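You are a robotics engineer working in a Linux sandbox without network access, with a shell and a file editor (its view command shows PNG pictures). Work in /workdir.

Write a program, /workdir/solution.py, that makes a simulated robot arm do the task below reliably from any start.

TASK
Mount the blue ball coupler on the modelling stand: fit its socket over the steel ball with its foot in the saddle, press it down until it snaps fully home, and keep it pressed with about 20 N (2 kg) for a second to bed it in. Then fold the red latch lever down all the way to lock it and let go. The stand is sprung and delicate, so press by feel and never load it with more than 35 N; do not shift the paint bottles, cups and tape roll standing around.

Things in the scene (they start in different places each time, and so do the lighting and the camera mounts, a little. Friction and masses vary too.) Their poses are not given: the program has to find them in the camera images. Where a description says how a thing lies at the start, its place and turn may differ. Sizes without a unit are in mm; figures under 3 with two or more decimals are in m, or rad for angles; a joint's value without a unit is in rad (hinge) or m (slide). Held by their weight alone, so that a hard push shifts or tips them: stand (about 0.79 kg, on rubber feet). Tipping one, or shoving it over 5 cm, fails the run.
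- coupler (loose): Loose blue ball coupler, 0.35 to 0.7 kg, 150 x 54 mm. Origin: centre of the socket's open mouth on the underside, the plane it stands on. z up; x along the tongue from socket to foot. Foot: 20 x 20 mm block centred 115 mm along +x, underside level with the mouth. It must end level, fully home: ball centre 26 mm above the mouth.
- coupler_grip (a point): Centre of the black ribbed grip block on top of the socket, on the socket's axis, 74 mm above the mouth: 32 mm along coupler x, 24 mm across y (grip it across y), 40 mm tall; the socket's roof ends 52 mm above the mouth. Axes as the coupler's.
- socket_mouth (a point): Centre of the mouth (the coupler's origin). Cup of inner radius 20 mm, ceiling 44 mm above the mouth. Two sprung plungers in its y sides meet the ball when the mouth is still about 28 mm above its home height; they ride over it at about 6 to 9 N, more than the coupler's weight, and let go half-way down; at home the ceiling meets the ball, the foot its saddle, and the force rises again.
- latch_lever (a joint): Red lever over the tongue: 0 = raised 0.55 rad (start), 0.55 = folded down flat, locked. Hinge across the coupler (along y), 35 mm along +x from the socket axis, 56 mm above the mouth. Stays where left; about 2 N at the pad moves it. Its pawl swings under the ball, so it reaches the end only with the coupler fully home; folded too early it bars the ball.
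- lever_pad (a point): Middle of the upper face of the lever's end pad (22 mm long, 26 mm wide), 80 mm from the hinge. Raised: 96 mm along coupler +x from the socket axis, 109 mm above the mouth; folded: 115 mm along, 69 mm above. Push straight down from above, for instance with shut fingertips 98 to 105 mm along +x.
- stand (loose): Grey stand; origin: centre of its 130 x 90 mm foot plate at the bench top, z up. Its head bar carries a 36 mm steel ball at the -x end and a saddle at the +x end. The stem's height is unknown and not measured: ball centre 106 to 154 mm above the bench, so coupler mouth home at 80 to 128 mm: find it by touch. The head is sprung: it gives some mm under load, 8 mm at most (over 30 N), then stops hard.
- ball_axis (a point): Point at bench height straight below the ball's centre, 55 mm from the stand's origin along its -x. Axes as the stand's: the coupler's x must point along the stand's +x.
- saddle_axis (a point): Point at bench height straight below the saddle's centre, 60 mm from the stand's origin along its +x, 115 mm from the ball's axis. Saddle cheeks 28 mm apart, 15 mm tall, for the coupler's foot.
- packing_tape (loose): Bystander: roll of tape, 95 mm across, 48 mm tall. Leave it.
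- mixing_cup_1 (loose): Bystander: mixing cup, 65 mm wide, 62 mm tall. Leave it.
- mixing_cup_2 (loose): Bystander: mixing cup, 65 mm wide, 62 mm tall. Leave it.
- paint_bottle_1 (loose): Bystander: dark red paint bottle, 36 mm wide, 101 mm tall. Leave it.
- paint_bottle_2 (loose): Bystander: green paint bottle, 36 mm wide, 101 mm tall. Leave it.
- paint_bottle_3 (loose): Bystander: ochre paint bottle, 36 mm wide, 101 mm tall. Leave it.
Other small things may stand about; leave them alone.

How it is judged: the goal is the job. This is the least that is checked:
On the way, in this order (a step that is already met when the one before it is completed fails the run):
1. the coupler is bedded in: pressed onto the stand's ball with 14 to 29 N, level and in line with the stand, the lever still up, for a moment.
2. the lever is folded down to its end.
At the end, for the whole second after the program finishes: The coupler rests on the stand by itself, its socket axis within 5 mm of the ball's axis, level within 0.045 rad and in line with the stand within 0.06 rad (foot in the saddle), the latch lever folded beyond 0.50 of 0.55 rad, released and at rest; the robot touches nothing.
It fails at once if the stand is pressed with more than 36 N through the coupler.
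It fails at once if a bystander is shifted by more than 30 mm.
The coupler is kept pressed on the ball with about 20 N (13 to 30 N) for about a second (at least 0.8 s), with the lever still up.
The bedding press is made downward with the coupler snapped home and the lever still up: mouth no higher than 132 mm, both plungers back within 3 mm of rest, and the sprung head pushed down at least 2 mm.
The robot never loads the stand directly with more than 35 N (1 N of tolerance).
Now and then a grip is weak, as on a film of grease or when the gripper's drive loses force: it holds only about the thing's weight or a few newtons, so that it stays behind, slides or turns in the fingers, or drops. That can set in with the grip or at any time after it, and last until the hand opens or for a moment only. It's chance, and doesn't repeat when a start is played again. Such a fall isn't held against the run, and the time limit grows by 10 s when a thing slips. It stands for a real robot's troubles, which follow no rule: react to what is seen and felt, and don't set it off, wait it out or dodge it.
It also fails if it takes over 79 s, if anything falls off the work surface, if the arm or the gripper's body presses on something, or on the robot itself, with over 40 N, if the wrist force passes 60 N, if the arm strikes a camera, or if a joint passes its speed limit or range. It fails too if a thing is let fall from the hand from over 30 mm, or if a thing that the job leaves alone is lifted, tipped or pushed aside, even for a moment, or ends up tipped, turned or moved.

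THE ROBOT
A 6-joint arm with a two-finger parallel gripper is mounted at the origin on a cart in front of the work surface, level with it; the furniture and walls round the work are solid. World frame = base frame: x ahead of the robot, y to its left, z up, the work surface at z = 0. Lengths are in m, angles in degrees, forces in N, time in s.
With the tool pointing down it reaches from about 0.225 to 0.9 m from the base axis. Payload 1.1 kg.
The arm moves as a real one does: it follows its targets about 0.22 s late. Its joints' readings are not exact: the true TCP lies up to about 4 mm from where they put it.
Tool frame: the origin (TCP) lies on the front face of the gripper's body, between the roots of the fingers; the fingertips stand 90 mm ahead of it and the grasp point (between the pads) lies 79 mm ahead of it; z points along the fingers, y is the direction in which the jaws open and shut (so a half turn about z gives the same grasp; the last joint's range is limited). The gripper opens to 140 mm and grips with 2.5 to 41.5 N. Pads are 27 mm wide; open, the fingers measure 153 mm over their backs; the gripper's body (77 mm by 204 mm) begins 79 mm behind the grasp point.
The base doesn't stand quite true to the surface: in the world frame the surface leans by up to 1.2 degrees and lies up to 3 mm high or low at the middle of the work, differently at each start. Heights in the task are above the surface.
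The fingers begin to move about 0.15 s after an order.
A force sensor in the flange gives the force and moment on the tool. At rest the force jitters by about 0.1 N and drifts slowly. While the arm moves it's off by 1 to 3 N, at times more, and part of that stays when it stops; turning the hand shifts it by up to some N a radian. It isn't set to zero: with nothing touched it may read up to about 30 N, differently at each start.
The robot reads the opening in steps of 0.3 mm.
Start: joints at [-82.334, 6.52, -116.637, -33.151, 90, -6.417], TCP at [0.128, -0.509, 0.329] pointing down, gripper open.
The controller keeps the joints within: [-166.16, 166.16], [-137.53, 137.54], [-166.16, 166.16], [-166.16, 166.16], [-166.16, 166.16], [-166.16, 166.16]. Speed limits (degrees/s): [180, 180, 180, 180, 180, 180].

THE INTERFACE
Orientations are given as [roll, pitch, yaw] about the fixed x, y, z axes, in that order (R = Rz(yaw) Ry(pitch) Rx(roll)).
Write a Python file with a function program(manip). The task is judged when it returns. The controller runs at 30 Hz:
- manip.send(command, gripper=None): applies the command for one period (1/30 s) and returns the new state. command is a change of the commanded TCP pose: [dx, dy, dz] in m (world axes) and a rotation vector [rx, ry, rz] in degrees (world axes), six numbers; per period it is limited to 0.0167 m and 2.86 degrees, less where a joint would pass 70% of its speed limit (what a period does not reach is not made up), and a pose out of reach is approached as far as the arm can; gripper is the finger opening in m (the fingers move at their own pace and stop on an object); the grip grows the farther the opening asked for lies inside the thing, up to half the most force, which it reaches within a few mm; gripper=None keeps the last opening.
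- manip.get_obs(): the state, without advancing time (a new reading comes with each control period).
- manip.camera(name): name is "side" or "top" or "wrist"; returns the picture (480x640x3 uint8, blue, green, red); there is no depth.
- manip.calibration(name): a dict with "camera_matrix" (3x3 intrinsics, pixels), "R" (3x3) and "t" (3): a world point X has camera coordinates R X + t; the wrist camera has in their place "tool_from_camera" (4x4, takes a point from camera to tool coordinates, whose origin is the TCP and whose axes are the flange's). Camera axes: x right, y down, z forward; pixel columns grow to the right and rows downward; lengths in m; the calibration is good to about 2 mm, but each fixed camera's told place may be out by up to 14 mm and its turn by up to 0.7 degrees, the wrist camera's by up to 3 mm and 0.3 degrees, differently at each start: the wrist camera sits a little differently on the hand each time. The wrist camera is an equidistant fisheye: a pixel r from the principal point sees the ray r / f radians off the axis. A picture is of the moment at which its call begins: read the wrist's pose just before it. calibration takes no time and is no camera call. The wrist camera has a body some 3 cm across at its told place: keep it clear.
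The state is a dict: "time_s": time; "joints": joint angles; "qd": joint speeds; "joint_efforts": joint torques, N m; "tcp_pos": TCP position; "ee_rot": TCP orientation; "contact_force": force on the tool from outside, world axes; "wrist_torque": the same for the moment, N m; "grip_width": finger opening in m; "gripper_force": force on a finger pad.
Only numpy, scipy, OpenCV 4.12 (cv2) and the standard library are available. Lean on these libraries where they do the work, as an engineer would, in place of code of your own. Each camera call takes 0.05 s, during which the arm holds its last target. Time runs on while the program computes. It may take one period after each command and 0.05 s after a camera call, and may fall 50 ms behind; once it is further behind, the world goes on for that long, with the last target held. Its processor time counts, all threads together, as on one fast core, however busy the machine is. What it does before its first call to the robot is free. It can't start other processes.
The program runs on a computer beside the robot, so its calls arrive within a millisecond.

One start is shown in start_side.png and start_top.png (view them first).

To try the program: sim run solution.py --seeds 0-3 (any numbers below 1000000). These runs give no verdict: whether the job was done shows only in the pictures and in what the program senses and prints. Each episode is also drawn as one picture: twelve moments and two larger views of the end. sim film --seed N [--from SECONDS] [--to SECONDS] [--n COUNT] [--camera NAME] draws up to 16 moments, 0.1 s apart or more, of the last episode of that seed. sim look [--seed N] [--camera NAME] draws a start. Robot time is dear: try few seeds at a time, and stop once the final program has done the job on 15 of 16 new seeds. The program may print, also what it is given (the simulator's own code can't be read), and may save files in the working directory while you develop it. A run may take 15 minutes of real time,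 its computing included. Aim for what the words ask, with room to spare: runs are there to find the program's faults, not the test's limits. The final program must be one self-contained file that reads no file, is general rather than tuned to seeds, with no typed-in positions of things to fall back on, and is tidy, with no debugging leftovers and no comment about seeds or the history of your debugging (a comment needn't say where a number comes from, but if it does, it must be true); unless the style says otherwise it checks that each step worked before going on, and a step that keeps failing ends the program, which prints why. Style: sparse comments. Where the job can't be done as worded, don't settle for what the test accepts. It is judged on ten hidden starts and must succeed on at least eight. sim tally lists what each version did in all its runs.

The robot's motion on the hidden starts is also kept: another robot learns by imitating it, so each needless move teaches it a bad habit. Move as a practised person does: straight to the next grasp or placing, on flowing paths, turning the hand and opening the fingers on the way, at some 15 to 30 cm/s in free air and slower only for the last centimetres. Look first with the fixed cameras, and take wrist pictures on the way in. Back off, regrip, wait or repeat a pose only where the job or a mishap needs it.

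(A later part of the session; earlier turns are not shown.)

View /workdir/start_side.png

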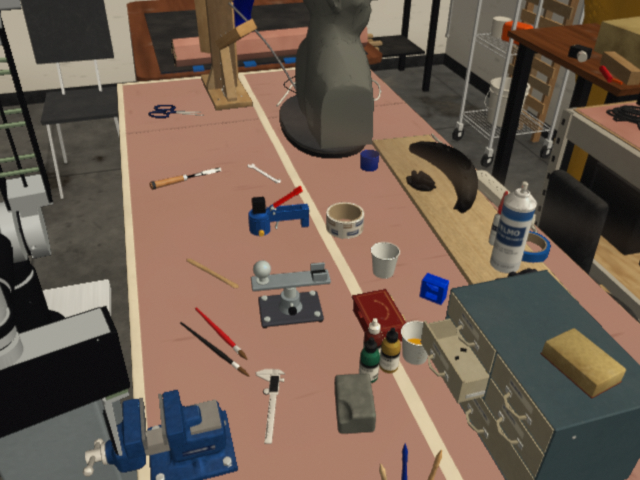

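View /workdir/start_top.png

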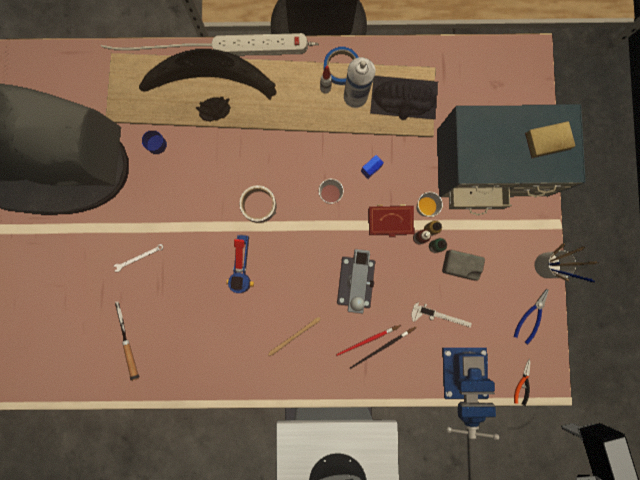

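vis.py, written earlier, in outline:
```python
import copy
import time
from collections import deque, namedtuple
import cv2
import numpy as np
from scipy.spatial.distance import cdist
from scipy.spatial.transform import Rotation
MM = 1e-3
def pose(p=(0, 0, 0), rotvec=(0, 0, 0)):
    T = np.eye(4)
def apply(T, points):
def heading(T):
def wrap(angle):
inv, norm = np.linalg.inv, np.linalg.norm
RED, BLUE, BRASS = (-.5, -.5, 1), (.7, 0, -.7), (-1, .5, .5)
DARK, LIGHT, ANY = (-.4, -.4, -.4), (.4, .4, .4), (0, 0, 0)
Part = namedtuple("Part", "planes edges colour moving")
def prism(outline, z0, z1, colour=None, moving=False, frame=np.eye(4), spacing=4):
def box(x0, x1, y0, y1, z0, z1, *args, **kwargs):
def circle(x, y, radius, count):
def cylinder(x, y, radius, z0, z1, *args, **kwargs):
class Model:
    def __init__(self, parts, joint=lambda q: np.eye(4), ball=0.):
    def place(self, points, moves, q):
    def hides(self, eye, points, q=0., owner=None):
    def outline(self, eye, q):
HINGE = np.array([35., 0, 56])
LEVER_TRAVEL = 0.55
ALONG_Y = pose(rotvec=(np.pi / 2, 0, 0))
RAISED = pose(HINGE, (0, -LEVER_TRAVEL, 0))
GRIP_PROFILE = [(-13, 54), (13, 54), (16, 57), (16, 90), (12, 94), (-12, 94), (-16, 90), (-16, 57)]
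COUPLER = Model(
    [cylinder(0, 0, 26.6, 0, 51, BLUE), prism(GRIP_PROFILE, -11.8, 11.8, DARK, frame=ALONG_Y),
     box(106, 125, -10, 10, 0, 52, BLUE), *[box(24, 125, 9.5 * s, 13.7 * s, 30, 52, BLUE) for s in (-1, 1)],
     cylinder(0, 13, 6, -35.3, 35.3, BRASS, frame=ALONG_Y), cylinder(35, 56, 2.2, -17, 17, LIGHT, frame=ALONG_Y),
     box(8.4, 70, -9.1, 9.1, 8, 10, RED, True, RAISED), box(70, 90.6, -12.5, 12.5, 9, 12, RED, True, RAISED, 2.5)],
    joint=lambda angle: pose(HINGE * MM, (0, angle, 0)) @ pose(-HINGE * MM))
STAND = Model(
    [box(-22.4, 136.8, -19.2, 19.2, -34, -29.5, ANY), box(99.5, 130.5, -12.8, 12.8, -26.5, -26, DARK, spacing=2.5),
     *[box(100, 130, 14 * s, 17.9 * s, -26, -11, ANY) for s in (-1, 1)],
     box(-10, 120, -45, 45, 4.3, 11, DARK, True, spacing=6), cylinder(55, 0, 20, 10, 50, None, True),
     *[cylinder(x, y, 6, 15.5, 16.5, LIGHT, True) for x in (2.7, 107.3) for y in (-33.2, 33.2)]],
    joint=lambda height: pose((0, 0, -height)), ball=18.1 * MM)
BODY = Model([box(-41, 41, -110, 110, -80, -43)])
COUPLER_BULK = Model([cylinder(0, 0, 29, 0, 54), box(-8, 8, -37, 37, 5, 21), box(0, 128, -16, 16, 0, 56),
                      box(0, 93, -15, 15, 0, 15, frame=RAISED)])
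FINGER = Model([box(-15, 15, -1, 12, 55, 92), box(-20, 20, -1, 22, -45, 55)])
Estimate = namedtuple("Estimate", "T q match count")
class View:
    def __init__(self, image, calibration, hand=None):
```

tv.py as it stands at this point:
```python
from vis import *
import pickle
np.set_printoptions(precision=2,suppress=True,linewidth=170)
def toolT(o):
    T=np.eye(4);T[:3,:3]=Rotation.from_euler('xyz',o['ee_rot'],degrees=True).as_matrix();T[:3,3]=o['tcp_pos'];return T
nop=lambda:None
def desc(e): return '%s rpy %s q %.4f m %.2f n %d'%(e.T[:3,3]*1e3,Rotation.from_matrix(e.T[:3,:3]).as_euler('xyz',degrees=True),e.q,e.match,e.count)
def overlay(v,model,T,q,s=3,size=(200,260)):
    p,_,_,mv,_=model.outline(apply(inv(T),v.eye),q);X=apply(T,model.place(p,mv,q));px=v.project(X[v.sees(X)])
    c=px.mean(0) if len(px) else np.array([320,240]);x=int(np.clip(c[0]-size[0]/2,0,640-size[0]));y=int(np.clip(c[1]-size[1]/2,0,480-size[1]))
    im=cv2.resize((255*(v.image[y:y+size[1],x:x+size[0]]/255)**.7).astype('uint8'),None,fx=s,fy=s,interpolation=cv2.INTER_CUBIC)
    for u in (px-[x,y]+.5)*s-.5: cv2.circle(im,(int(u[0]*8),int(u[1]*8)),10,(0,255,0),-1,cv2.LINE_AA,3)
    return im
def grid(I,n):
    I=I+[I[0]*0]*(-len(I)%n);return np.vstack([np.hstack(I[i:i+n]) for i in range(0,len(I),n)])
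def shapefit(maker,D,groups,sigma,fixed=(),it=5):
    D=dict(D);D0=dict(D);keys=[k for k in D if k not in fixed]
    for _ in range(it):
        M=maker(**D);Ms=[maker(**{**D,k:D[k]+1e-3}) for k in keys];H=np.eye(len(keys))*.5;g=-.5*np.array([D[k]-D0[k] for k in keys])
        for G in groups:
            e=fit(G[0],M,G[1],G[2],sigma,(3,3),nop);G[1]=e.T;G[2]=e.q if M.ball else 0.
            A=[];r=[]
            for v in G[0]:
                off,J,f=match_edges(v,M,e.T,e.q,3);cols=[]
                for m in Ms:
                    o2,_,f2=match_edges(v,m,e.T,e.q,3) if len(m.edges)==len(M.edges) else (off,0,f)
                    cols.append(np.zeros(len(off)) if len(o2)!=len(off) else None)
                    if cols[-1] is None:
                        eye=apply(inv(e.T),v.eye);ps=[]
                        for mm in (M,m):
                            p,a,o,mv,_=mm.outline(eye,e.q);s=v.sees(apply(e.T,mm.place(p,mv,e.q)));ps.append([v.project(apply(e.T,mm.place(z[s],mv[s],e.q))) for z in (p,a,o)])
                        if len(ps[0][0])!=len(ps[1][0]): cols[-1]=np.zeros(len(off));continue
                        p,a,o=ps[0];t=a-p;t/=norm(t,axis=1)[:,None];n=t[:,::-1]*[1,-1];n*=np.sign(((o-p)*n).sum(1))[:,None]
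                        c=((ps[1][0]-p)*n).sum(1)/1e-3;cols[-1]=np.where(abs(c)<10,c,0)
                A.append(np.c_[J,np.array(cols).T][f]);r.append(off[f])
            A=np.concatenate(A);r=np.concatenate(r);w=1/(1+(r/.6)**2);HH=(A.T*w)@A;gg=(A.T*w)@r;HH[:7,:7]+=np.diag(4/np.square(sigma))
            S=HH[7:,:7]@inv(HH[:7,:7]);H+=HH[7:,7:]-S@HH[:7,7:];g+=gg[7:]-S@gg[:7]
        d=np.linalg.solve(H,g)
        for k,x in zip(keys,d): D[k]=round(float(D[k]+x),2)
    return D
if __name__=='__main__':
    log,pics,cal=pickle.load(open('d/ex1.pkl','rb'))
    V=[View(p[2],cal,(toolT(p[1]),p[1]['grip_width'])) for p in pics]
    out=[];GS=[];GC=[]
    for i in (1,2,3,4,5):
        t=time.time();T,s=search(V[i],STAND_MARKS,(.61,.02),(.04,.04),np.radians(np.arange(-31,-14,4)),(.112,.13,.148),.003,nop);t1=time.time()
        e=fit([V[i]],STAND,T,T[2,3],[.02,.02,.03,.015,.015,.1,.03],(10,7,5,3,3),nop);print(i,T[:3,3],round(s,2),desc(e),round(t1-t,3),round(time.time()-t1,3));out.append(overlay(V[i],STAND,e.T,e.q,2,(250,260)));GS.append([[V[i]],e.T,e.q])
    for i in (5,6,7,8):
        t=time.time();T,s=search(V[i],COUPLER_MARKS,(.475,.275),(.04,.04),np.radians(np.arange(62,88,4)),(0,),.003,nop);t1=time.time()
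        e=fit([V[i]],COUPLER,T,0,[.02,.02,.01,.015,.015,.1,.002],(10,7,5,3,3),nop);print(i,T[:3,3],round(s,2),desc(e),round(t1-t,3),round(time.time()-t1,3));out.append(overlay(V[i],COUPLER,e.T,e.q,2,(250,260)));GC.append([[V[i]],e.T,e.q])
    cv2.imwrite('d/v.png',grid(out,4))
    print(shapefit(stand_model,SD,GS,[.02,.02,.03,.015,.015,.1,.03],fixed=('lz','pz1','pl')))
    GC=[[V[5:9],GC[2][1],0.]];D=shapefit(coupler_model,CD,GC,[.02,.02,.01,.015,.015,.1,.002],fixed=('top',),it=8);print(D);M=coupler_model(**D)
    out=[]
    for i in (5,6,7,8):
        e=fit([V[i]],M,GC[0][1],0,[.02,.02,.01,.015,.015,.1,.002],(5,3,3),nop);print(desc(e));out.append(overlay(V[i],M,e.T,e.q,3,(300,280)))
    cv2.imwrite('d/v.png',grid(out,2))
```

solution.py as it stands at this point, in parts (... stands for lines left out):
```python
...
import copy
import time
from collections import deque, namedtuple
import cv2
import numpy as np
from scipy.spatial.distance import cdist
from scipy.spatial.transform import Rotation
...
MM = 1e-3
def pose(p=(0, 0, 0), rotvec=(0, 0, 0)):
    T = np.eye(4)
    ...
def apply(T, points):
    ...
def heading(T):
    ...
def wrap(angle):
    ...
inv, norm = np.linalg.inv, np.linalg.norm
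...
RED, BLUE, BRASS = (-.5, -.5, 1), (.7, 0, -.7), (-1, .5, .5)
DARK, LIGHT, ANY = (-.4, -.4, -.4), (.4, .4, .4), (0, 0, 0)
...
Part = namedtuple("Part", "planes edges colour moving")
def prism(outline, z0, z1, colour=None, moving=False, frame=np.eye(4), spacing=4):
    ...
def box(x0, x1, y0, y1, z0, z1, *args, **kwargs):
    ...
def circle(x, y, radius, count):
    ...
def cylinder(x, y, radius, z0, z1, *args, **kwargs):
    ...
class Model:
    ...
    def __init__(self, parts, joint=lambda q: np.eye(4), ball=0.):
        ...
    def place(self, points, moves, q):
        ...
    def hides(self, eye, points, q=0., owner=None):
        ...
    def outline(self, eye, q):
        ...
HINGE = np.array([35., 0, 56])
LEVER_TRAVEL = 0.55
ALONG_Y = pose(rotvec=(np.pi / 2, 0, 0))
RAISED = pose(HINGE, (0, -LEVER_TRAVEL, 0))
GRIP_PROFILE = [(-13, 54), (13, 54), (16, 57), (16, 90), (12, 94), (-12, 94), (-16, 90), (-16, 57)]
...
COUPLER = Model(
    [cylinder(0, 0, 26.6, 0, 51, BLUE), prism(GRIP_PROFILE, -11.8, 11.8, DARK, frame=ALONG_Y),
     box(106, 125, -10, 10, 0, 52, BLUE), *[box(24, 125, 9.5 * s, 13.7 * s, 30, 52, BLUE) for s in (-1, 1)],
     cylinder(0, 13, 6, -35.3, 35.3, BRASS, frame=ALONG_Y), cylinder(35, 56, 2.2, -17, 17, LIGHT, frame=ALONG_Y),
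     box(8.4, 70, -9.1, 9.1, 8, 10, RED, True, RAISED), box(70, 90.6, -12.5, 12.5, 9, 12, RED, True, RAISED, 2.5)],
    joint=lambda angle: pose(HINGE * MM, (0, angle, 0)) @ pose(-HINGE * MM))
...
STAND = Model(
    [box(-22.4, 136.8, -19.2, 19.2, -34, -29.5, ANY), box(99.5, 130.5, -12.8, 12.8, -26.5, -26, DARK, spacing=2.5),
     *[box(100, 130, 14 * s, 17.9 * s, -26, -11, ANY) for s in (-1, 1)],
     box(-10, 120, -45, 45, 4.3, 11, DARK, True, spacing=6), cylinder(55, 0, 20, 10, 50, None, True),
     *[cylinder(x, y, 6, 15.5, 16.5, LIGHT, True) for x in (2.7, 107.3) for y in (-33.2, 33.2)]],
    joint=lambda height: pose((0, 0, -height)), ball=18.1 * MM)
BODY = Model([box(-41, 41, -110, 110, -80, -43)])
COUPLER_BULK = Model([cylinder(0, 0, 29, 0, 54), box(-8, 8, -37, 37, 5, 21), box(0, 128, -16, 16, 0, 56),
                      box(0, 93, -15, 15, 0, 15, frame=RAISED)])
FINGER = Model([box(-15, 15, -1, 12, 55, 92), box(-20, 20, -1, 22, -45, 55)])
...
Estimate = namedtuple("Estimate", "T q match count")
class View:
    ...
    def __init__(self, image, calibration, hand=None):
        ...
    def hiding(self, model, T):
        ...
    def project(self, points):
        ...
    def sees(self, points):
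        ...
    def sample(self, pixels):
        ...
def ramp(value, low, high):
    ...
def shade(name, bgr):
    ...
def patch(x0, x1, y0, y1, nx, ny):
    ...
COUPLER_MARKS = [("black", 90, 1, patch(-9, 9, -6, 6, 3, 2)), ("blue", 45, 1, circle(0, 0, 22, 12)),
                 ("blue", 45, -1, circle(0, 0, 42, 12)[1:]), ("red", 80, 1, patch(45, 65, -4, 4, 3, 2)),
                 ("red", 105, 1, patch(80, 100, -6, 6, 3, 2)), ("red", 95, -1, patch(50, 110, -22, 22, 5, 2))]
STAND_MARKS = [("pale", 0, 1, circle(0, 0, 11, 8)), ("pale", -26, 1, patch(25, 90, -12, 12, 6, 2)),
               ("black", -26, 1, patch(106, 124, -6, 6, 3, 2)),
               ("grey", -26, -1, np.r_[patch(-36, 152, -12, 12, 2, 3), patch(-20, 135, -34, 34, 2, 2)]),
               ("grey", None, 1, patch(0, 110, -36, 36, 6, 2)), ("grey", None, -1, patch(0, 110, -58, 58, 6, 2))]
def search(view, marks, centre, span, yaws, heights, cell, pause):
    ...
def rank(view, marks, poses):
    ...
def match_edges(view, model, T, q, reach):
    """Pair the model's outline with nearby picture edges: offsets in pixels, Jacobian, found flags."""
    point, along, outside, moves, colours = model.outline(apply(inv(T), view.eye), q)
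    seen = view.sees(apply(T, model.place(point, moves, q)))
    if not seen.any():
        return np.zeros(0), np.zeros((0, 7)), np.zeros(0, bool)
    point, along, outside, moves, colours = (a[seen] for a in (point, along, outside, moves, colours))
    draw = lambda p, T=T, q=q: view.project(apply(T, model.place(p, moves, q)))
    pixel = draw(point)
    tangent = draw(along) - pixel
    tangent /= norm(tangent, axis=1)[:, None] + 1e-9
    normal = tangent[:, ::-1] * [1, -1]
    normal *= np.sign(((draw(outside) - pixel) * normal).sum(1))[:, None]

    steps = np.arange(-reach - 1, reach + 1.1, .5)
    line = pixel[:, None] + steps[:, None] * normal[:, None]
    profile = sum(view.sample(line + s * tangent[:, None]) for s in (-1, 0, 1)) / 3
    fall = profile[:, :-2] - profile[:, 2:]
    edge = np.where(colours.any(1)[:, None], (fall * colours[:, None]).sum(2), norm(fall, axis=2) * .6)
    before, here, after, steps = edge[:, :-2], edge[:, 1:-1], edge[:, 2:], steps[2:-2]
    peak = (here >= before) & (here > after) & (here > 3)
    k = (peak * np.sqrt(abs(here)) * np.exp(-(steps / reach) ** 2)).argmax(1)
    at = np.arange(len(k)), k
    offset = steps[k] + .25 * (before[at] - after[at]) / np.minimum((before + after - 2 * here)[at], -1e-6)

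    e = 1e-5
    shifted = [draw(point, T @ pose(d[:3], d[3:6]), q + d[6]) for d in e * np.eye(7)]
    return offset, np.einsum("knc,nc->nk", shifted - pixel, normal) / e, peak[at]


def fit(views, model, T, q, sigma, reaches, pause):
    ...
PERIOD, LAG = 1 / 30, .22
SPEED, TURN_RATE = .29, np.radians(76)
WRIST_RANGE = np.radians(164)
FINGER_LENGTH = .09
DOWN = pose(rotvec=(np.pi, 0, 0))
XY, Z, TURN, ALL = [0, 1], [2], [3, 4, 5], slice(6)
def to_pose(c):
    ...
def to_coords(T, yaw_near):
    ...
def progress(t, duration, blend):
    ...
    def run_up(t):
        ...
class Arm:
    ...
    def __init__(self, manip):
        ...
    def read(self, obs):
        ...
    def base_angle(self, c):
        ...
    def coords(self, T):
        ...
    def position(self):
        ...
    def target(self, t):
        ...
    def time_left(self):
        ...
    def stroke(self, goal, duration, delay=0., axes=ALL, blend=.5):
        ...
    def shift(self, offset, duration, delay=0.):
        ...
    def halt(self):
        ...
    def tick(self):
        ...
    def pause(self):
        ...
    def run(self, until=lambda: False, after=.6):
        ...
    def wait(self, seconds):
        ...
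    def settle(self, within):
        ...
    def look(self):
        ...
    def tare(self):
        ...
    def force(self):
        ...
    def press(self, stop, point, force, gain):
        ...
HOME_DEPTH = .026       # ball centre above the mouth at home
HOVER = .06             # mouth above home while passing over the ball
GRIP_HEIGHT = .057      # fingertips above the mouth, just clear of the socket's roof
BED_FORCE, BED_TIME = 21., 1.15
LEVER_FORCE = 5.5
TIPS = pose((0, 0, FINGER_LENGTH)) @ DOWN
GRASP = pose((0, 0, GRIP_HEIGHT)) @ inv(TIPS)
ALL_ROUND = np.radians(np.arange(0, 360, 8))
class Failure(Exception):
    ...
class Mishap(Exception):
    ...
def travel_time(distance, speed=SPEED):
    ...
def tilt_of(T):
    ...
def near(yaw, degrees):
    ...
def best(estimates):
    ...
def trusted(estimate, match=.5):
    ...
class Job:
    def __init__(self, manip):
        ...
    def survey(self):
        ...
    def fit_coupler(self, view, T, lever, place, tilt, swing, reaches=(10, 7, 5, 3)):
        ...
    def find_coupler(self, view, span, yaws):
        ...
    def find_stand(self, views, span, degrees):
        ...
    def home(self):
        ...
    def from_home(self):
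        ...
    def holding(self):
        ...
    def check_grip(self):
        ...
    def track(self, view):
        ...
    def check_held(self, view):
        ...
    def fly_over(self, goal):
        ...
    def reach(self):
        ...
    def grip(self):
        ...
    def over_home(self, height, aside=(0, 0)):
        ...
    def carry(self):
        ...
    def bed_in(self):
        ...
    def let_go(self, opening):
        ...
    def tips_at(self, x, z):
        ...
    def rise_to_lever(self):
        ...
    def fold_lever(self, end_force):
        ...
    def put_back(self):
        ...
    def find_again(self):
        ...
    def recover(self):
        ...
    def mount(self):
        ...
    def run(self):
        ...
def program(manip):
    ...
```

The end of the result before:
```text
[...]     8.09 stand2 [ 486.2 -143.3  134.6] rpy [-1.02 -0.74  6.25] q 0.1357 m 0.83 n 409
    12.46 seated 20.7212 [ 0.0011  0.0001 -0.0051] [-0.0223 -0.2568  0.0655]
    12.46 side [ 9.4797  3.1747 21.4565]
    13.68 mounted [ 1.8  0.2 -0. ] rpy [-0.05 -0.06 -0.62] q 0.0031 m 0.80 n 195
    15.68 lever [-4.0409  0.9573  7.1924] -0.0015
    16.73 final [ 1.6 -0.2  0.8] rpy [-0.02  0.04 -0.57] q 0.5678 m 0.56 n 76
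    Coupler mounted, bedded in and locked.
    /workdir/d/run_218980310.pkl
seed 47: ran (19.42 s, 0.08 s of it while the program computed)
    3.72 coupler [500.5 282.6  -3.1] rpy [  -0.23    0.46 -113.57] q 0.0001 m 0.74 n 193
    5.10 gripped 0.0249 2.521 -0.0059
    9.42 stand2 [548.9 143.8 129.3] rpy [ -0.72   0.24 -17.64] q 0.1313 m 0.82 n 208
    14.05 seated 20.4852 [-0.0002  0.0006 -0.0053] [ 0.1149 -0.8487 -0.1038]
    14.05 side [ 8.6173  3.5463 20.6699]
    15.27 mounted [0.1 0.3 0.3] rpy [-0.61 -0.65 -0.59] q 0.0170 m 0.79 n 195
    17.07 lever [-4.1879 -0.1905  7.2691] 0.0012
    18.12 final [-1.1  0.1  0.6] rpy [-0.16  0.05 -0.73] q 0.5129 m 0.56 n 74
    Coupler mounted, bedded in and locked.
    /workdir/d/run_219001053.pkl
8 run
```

```bash
cd /workdir; grep -A22 "seed 47: ran" o.txt | cut -c1-130; cat > tc.py <<'E'
from solution import *
import sys,pickle,re
exec(open('tv.py').read().split('def shapefit')[0].replace('from vis import *',''))
def load(f):
    R=pickle.load(open(f,'rb'));cal=R['cal']['wrist']
    return R,[View(im,cal,(toolT(o),o['grip_width'])) if n=='wrist' else View(im,R['cal'][n]) for n,o,im in R['pics']],{e[1]:e for e in R['ev']}
if __name__=='__main__':
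  out=[]
  for f,ks in (('218943377',('final','coupler')),('218931479',('stand2',)),('218970333',('stand2','coupler')),('219001053',('stand2','final')),('218970279',('coupler',))):
    R,V,ev=load('d/run_%s.pkl'%f);S=ev['stand2'][3][0][0]
    for k in ks:
        T,q=ev[k][3][0][:2]
        if k=='final':T=S@pose((0,0,-.026))@T
        out.append(overlay(V[ev[k][2]],STAND if k=='stand2' else COUPLER,T,q,2,(240,320)))
  cv2.imwrite('d/v.png',grid(out,4))
E
python3 tc.py
```

View /workdir/d/v.png

View /workdir/pics/part_0_39.png

```text
seed 47: ran (19.42 s, 0.08 s of it while the program computed)
  peaks (forces smoothed over 0.04 s; joint_speed as a share of its limit): {'wrist_N': 14.57, 'joint_speed': 0.49}
  printed:
    0.00 survey 0.9792 0.9542
    3.72 coupler [500.5 282.6  -3.1] rpy [  -0.23    0.46 -113.57] q 0.0001 m 0.74 n 193
    4.33 coupler2 [499.4 280.1  -3.9] rpy [  -0.19    0.11 -113.49] q -0.0000 m 0.80 n 198
    5.10 gripped 0.0249 2.521 -0.0059
    5.62 held [   0.3    0.8 -145.9] rpy [ 0.04 -0.18  0.52] q 0.0001 m 0.59 n 121 20.7355
    6.13 held [   0.2    0.8 -145.8] rpy [ 0.12 -0.19  0.59] q 0.0001 m 0.59 n 122 20.7353
    6.65 held [   0.2    0.8 -145.8] rpy [ 0.11 -0.19  0.59] q 0.0001 m 0.60 n 123 20.7336
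    7.17 held [   0.3    0.8 -145.7] rpy [ 0.1  -0.24  0.61] q 0.0001 m 0.61 n 125 20.7335
    7.55 off [-0.0563  0.08    0.0863] -9.4525
    7.97 off [-0.0364  0.0509  0.0863] -0.2326
    9.42 stand2 [548.9 143.8 129.3] rpy [ -0.72   0.24 -17.64] q 0.1313 m 0.82 n 208
    9.45 held [   0.2    0.8 -145.8] rpy [ 0.11 -0.2   0.58] q 0.0001 m 0.59 n 122 20.7358
    9.90 held [   0.2    0.8 -145.8] rpy [ 0.11 -0.19  0.59] q 0.0001 m 0.59 n 122 20.7354
    14.05 held [   0.7    0.8 -145.9] rpy [ 0.18 -0.77  0.49] q 0.0001 m 0.54 n 111 20.7493
    14.05 seated 20.4852 [-0.0002  0.0006 -0.0053] [ 0.1149 -0.8487 -0.1038]
    14.05 side [ 8.6173  3.5463 20.6699]
    15.27 mounted [0.1 0.3 0.3] rpy [-0.61 -0.65 -0.59] q 0.0170 m 0.79 n 195
    17.07 lever [-4.1879 -0.1905  7.2691] 0.0012
    18.12 final [-1.1  0.1  0.6] rpy [-0.16  0.05 -0.73] q 0.5129 m 0.56 n 74
    Coupler mounted, bedded in and locked.
```

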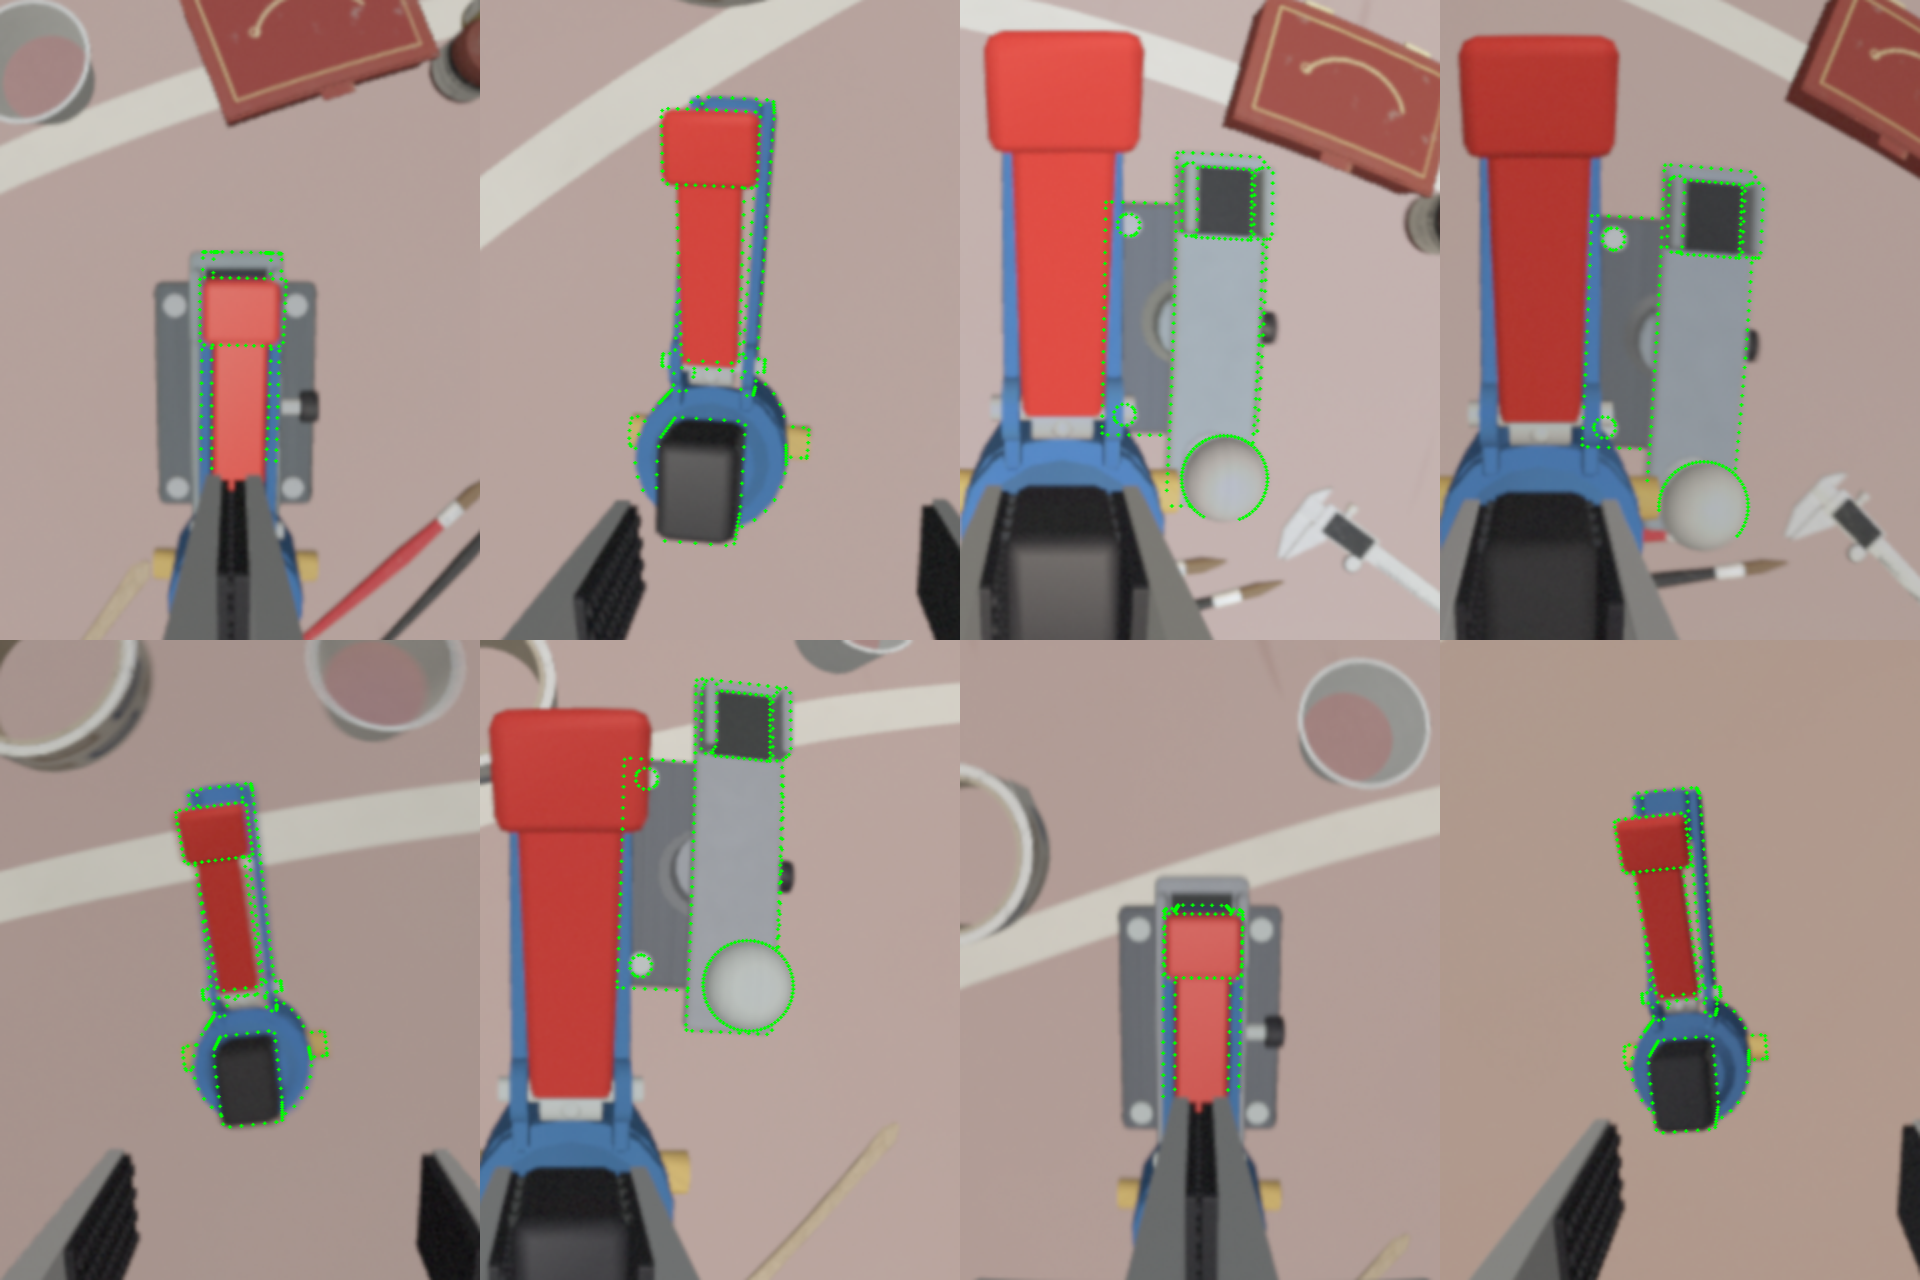

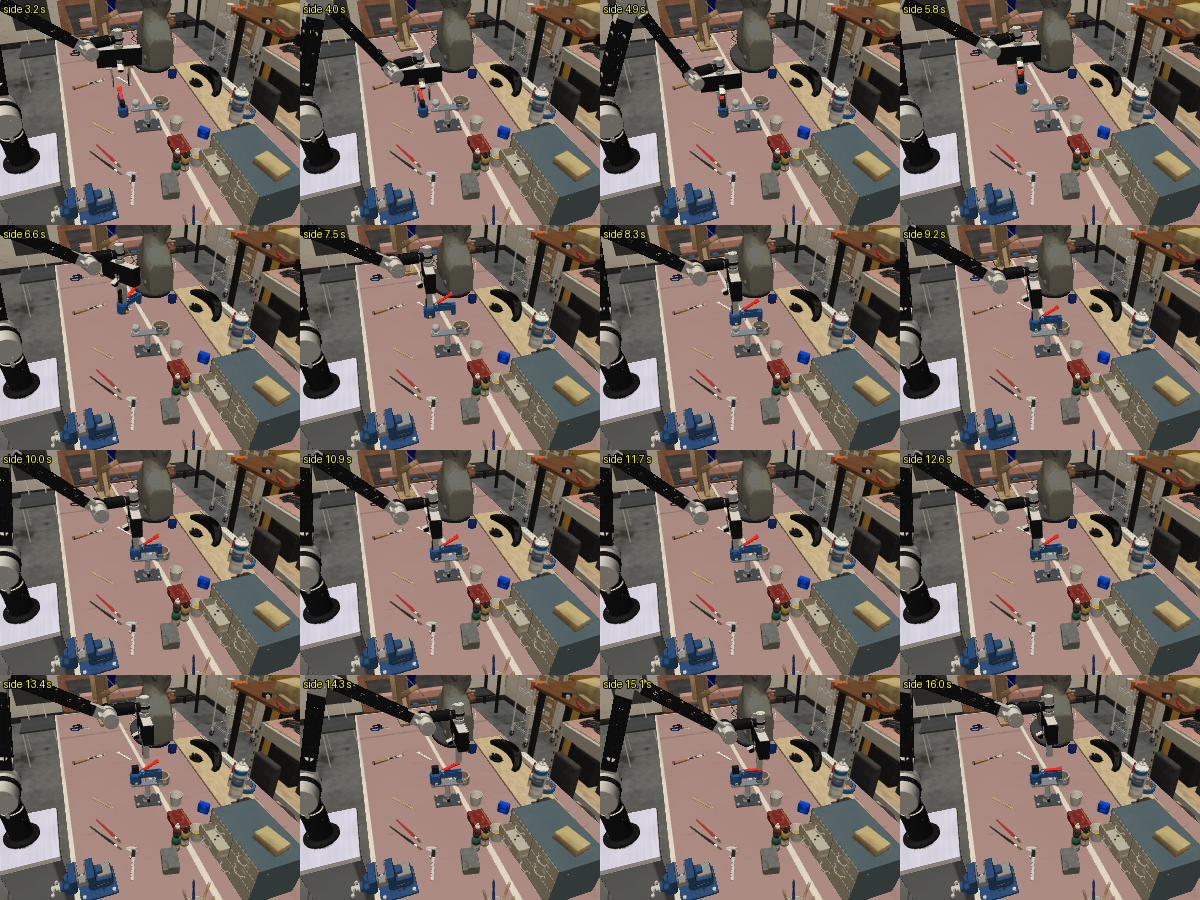

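```bash
cd /workdir; cat > td.py <<'E'
from tc import *
import glob,os
out=[]
for f in sorted(glob.glob('d/run_*'),key=os.path.getmtime)[4:]:
    R,V,ev=load(f);S,h=ev['stand2'][3][0][:2];offs=[e for e in R['ev'] if e[1]=='off']
    H=inv(DOWN)@[e for e in R['ev'] if e[1]=='held'][2][3][0][0]
    print(f,'mounted',ev['mounted'][3][0][0][:3,3]*1e3)
    for e in offs:
        v=V[e[2]];v=v.hiding(COUPLER_BULK,v.hand[0]@H)
        r=fit([v],STAND,S,h,[.02,.02,.03,.015,.015,.1,.03],(5,4,3,3),nop)
        T,sc=search(v,STAND_MARKS,S[:2,3]+[.008,-.008],(.04,.04),near(heading(S)+.05,8),(.112,.13,.148),.003,nop)
        r2=fit([v],STAND,T,T[2,3],[.02,.02,.03,.015,.015,.1,.03],(10,7,5,3),nop)
        print('   ',(inv(S)@v.hand[0]@H)[:2,3]*1e3,desc(r._replace(T=inv(S)@r.T)),'| %.2f'%sc,(inv(S)@T)[:3,3]*1e3,(inv(S)@r2.T)[:3,3]*1e3,'%.2f'%r2.match)
        if '219001053' in f or '218970333' in f: out.append(overlay(v,STAND,r.T,r.q,2,(300,340)))
cv2.imwrite('d/v.png',grid(out,2))
E
python3 td.py
```

View /workdir/d/v.png

```text
d/run_218844534.pkl mounted [ 1.84  0.04 -0.38]
    [  2.65 108.03] [ 0.04 -0.06 -0.14] rpy [-0.07  0.   -0.  ] q 0.1179 m 0.95 n 275 | 0.98 [-1.86 -4.67 -3.7 ] [-0.01 -0.3  -0.6 ] 0.94
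    [ 1.22 68.37] [0.01 0.09 0.32] rpy [-0.07  0.09  0.03] q 0.1188 m 0.88 n 232 | 0.98 [ 1.61 -2.23 -3.66] [-0.   -0.02  0.12] 0.84
d/run_218845196.pkl mounted [-0.08  0.4   0.46]
    [-46.54  92.42] [0.06 0.07 0.  ] rpy [-0.01  0.01  0.12] q 0.1541 m 0.86 n 256 | 0.85 [ 1.33  4.19 -3.91] [0.11 0.29 0.32] 0.88
    [-32.6   70.05] [-0.05 -0.02  0.18] rpy [-0.13  0.04  0.03] q 0.1557 m 0.80 n 185 | 0.98 [ 2.65 -4.72 -3.79] [0.06 0.29 0.25] 0.78
d/run_218845620.pkl mounted [1.85 0.12 1.23]
    [-54.18  97.34] [0.02 0.23 0.21] rpy [-0.05  0.03  0.07] q 0.1202 m 0.88 n 259 | 0.96 [ 1.71  4.15 -7.93] [0.06 0.22 0.21] 0.88
    [-38.43  71.39] [-0.09  0.06  0.55] rpy [-0.24  0.02 -0.06] q 0.1226 m 0.85 n 188 | 0.90 [-0.65 -5.03 -7.96] [-0.15  0.34  0.53] 0.69
d/run_218849656.pkl mounted [ 1.9  -0.31  0.03]
    [51.28 97.87] [0.21 0.24 0.31] rpy [-0.02  0.03  0.03] q 0.1299 m 0.92 n 250 | 0.91 [-1.21 -1.88  0.35] [ 0.29  0.04 -0.43] 0.87
    [24.39 71.1 ] [-0.13 -0.13  0.94] rpy [-0.14 -0.01  0.09] q 0.1302 m 0.87 n 201 | 0.89 [ -2.21  -7.49 -17.75] [-0.01 -0.26  0.47] 0.79
d/run_218919497.pkl mounted [ 0.75  0.06 -0.54]
    [46.35 97.08] [0.22 0.11 0.58] rpy [-0.13  0.07  0.01] q 0.1258 m 0.92 n 254 | 1.00 [-4.39 -0.85 -0.2 ] [ 0.11 -0.08  0.14] 0.89
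    [26.13 63.34] [-0.16  0.05 -0.35] rpy [ 0.03 -0.1  -0.04] q 0.1270 m 0.81 n 167 | 0.93 [ -3.18  -6.94 -18.37] [-0.02  0.27  0.43] 0.59
d/run_218924205.pkl mounted [0.72 0.12 1.05]
    [ 11.36 112.57] [-0.07 -0.04 -0.3 ] rpy [ 0.05 -0.03 -0.04] q 0.1145 m 0.92 n 267 | 0.89 [-1.37 -1.82 -3.86] [0.13 0.18 0.04] 0.92
    [ 6.12 73.85] [0.06 0.   0.39] rpy [ 0.   -0.03  0.05] q 0.1168 m 0.82 n 208 | 0.85 [-1.37 -1.82 -3.86] [0.31 0.41 0.43] 0.80
d/run_218931479.pkl mounted [1.64 1.32 2.25]
    [ 38.02 104.8 ] [-1.23 -0.02 -0.55] rpy [ 0.   -0.33 -0.07] q 0.1275 m 0.77 n 195 | 0.80 [ 1.38 -2.47  0.07] [-1.01 -0.02 -0.33] 0.70
    [19.39 68.66] [0.42 0.22 2.72] rpy [-0.36  0.01  0.02] q 0.1306 m 0.67 n 152 | 0.86 [ -0.52  -8.05 -17.97] [0.61 0.35 3.1 ] 0.74
d/run_218943377.pkl mounted [2.02 1.07 2.23]
    [ -9.43 120.66] [ 0.11 -0.04 -0.12] rpy [-0.09  0.    0.01] q 0.1372 m 0.79 n 232 | 0.97 [ 4.61 -6.74 -7.7 ] [ 0.18 -0.3  -0.87] 0.79
    [-7.32 82.63] [-0.14  0.03  0.51] rpy [0.11 0.05 0.02] q 0.1380 m 0.82 n 207 | 1.00 [-0.23 -2.1  -7.65] [ 0.03 -0.23 -0.75] 0.75
d/run_218970279.pkl mounted [ 1.65  0.09 -0.63]
    [ 17.45 107.1 ] [ 0.04 -0.05  0.06] rpy [-0.   -0.04  0.06] q 0.1288 m 0.89 n 259 | 1.00 [ -3.03  -7.35 -17.37] [-0.01 -0.14 -0.18] 0.89
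    [11.46 71.33] [-0.01  0.09 -0.02] rpy [-0.08  0.1  -0.07] q 0.1295 m 0.80 n 202 | 1.00 [-2.24 -4.58  0.65] [-0.02  0.06 -0.05] 0.82
d/run_218970333.pkl mounted [1.32 1.39 1.59]
    [48.99 95.49] [-0.26  0.22 -0.03] rpy [-0.11  0.05 -0.08] q 0.1420 m 0.71 n 172 | 0.95 [ 1.15 -2.78  6.66] [-0.32 -0.47 -1.08] 0.70
    [22.85 64.89] [ 0.27  0.43 -0.46] rpy [-0.39 -0.04 -0.3 ] q 0.1392 m 0.61 n 127 | 0.97 [ -2.37 -10.64 -11.53] [ 0.33 -0.76  0.24] 0.64
d/run_218980310.pkl mounted [ 1.75  0.21 -0.05]
    [37.52 95.38] [0.33 0.08 0.61] rpy [-0.08  0.04  0.02] q 0.1350 m 0.88 n 246 | 0.82 [-1.6  -4.78 -4.63] [ 0.4  -0.01  0.26] 0.84
    [11.93 59.96] [-0.36  0.22 -0.46] rpy [ 0.11 -0.1   0.01] q 0.1349 m 0.83 n 177 | 0.72 [  0.83  -7.77 -22.72] [0.14 0.6  2.16] 0.57
d/run_219001053.pkl mounted [0.1  0.3  0.32]
    [-64.87  78.23] [ 0.15 -0.21 -0.07] rpy [-0.03 -0.58  0.07] q 0.1375 m 0.55 n 92 | 0.84 [ 3.42 -4.17  0.65] [2.54 0.65 1.87] 0.56
    [-48.42  55.28] [ 0.78 -0.94  0.53] rpy [ 0.26  0.12 -0.07] q 0.1321 m 0.76 n 172 | 0.88 [ 10.12  -4.98 -17.33] [ 2.19 -2.48 -5.82] 0.65
```

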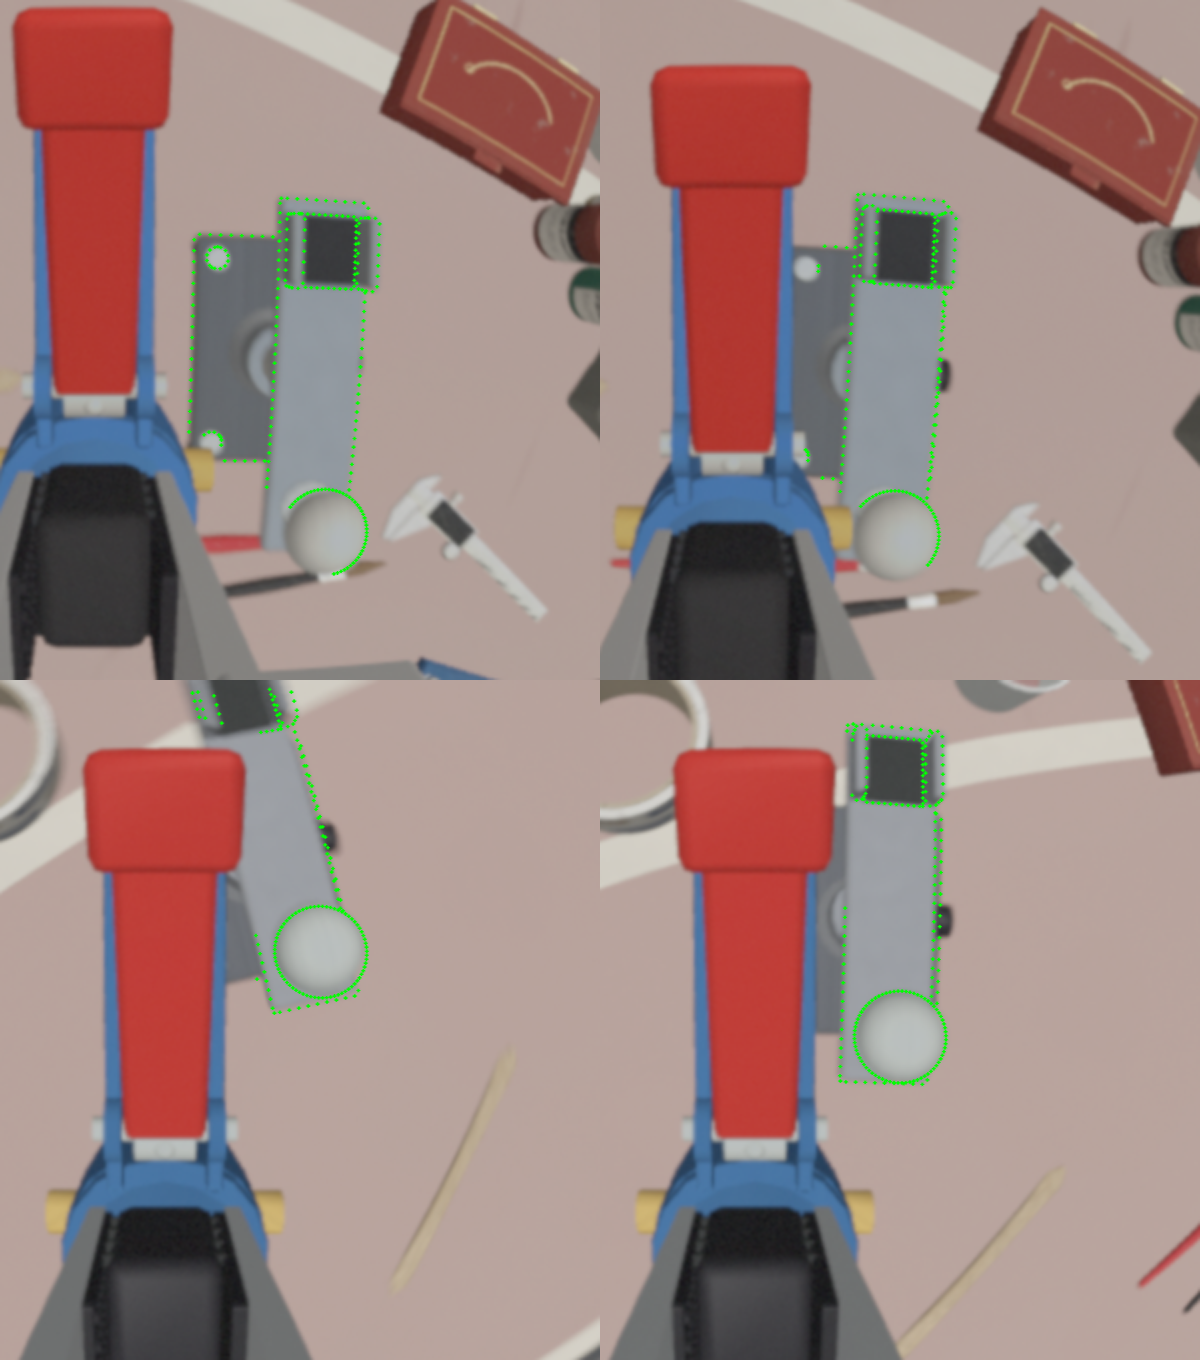

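```bash
cd /workdir; cat > te.py <<'E'
import glob,os,sys
src=open('solution.py').read()
for name,expr in (('base','norm(fall, axis=2) * .6'),('c2','np.hypot(fall.mean(2), 2*(fall[...,2]-fall[...,1]))'),('c3','np.hypot(fall.mean(2), 3*(fall[...,2]-fall[...,1]))'),('c5','np.hypot(fall.mean(2), 5*(fall[...,2]-fall[...,1]))')):
    g={};exec(src.replace('norm(fall, axis=2) * .6',expr),g);exec(open('tc.py').read().replace('from solution import *','').split("if __name__")[0],g);globals().update({k:v for k,v in g.items() if k[0]!='_' and k not in('name','expr')})
    rows=[]
    for f in sorted(glob.glob('d/run_*'),key=os.path.getmtime)[4:-1]:
        R,V,ev=load(f);S,h=ev['stand2'][3][0][:2];offs=[e for e in R['ev'] if e[1]=='off']
        H=inv(DOWN)@[e for e in R['ev'] if e[1]=='held'][2][3][0][0]
        vs=[V[e[2]].hiding(COUPLER_BULK,V[e[2]].hand[0]@H) for e in offs]
        r=fit(vs,STAND,S,h,[.005,.005,.005,.015,.015,.05,.005],(5,4,3,3),nop)
        M=inv(r.T)@S@pose((0,0,-.026))@ev['mounted'][3][0][0]
        rows.append([M[1,3]*1e3,M[2,3]*1e3+26,np.degrees(heading(M)),r.match])
    rows=np.array(rows);print(name);print(rows.T)
E
python3 te.py
```

```text
base
[[ 0.03  0.4   0.13 -0.29  0.05  0.14  1.2   1.06  0.08  1.11  0.22]
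 [-0.51  0.49  1.26  0.1  -0.64  1.07  1.6   2.14 -0.68  1.19 -0.  ]
 [-0.61 -0.74 -0.55 -0.58 -0.05 -0.12 -0.63 -0.78 -0.45 -0.83 -0.67]
 [ 0.91  0.85  0.86  0.87  0.88  0.87  0.7   0.79  0.85  0.64  0.83]]
c2
[[-0.    0.4   0.23 -0.3   0.04  0.19  1.26  1.24 -0.01  1.19  0.27]
 [ 0.25  0.35  1.32  0.43  0.29  1.27  1.83  2.78 -0.29  1.52  0.93]
 [-0.49 -0.78 -0.59 -0.62  0.04 -0.12 -0.47 -0.75 -0.45 -0.79 -0.61]
 [ 0.89  0.88  0.89  0.9   0.86  0.91  0.75  0.88  0.86  0.71  0.84]]
c3
[[ 0.    0.43  0.28 -0.31  0.03  0.22  1.2   1.35 -0.    1.19  0.25]
 [ 0.34  0.38  1.41  0.42  0.36  1.33  1.91  2.94 -0.12  1.45  1.04]
 [-0.48 -0.82 -0.61 -0.62  0.04 -0.13 -0.42 -0.79 -0.43 -0.84 -0.57]
 [ 0.9   0.87  0.89  0.9   0.86  0.91  0.74  0.87  0.86  0.71  0.82]]
c5
[[ 0.02  0.49  0.33 -0.32  0.02  0.22  1.18  1.43  0.02  1.13  0.28]
 [ 0.43  0.46  1.49  0.39  0.41  1.33  2.03  3.07  0.    1.49  1.12]
 [-0.49 -0.84 -0.63 -0.62  0.07 -0.13 -0.4  -0.81 -0.43 -0.81 -0.57]
 [ 0.91  0.87  0.89  0.9   0.85  0.91  0.71  0.84  0.87  0.68  0.81]]
```

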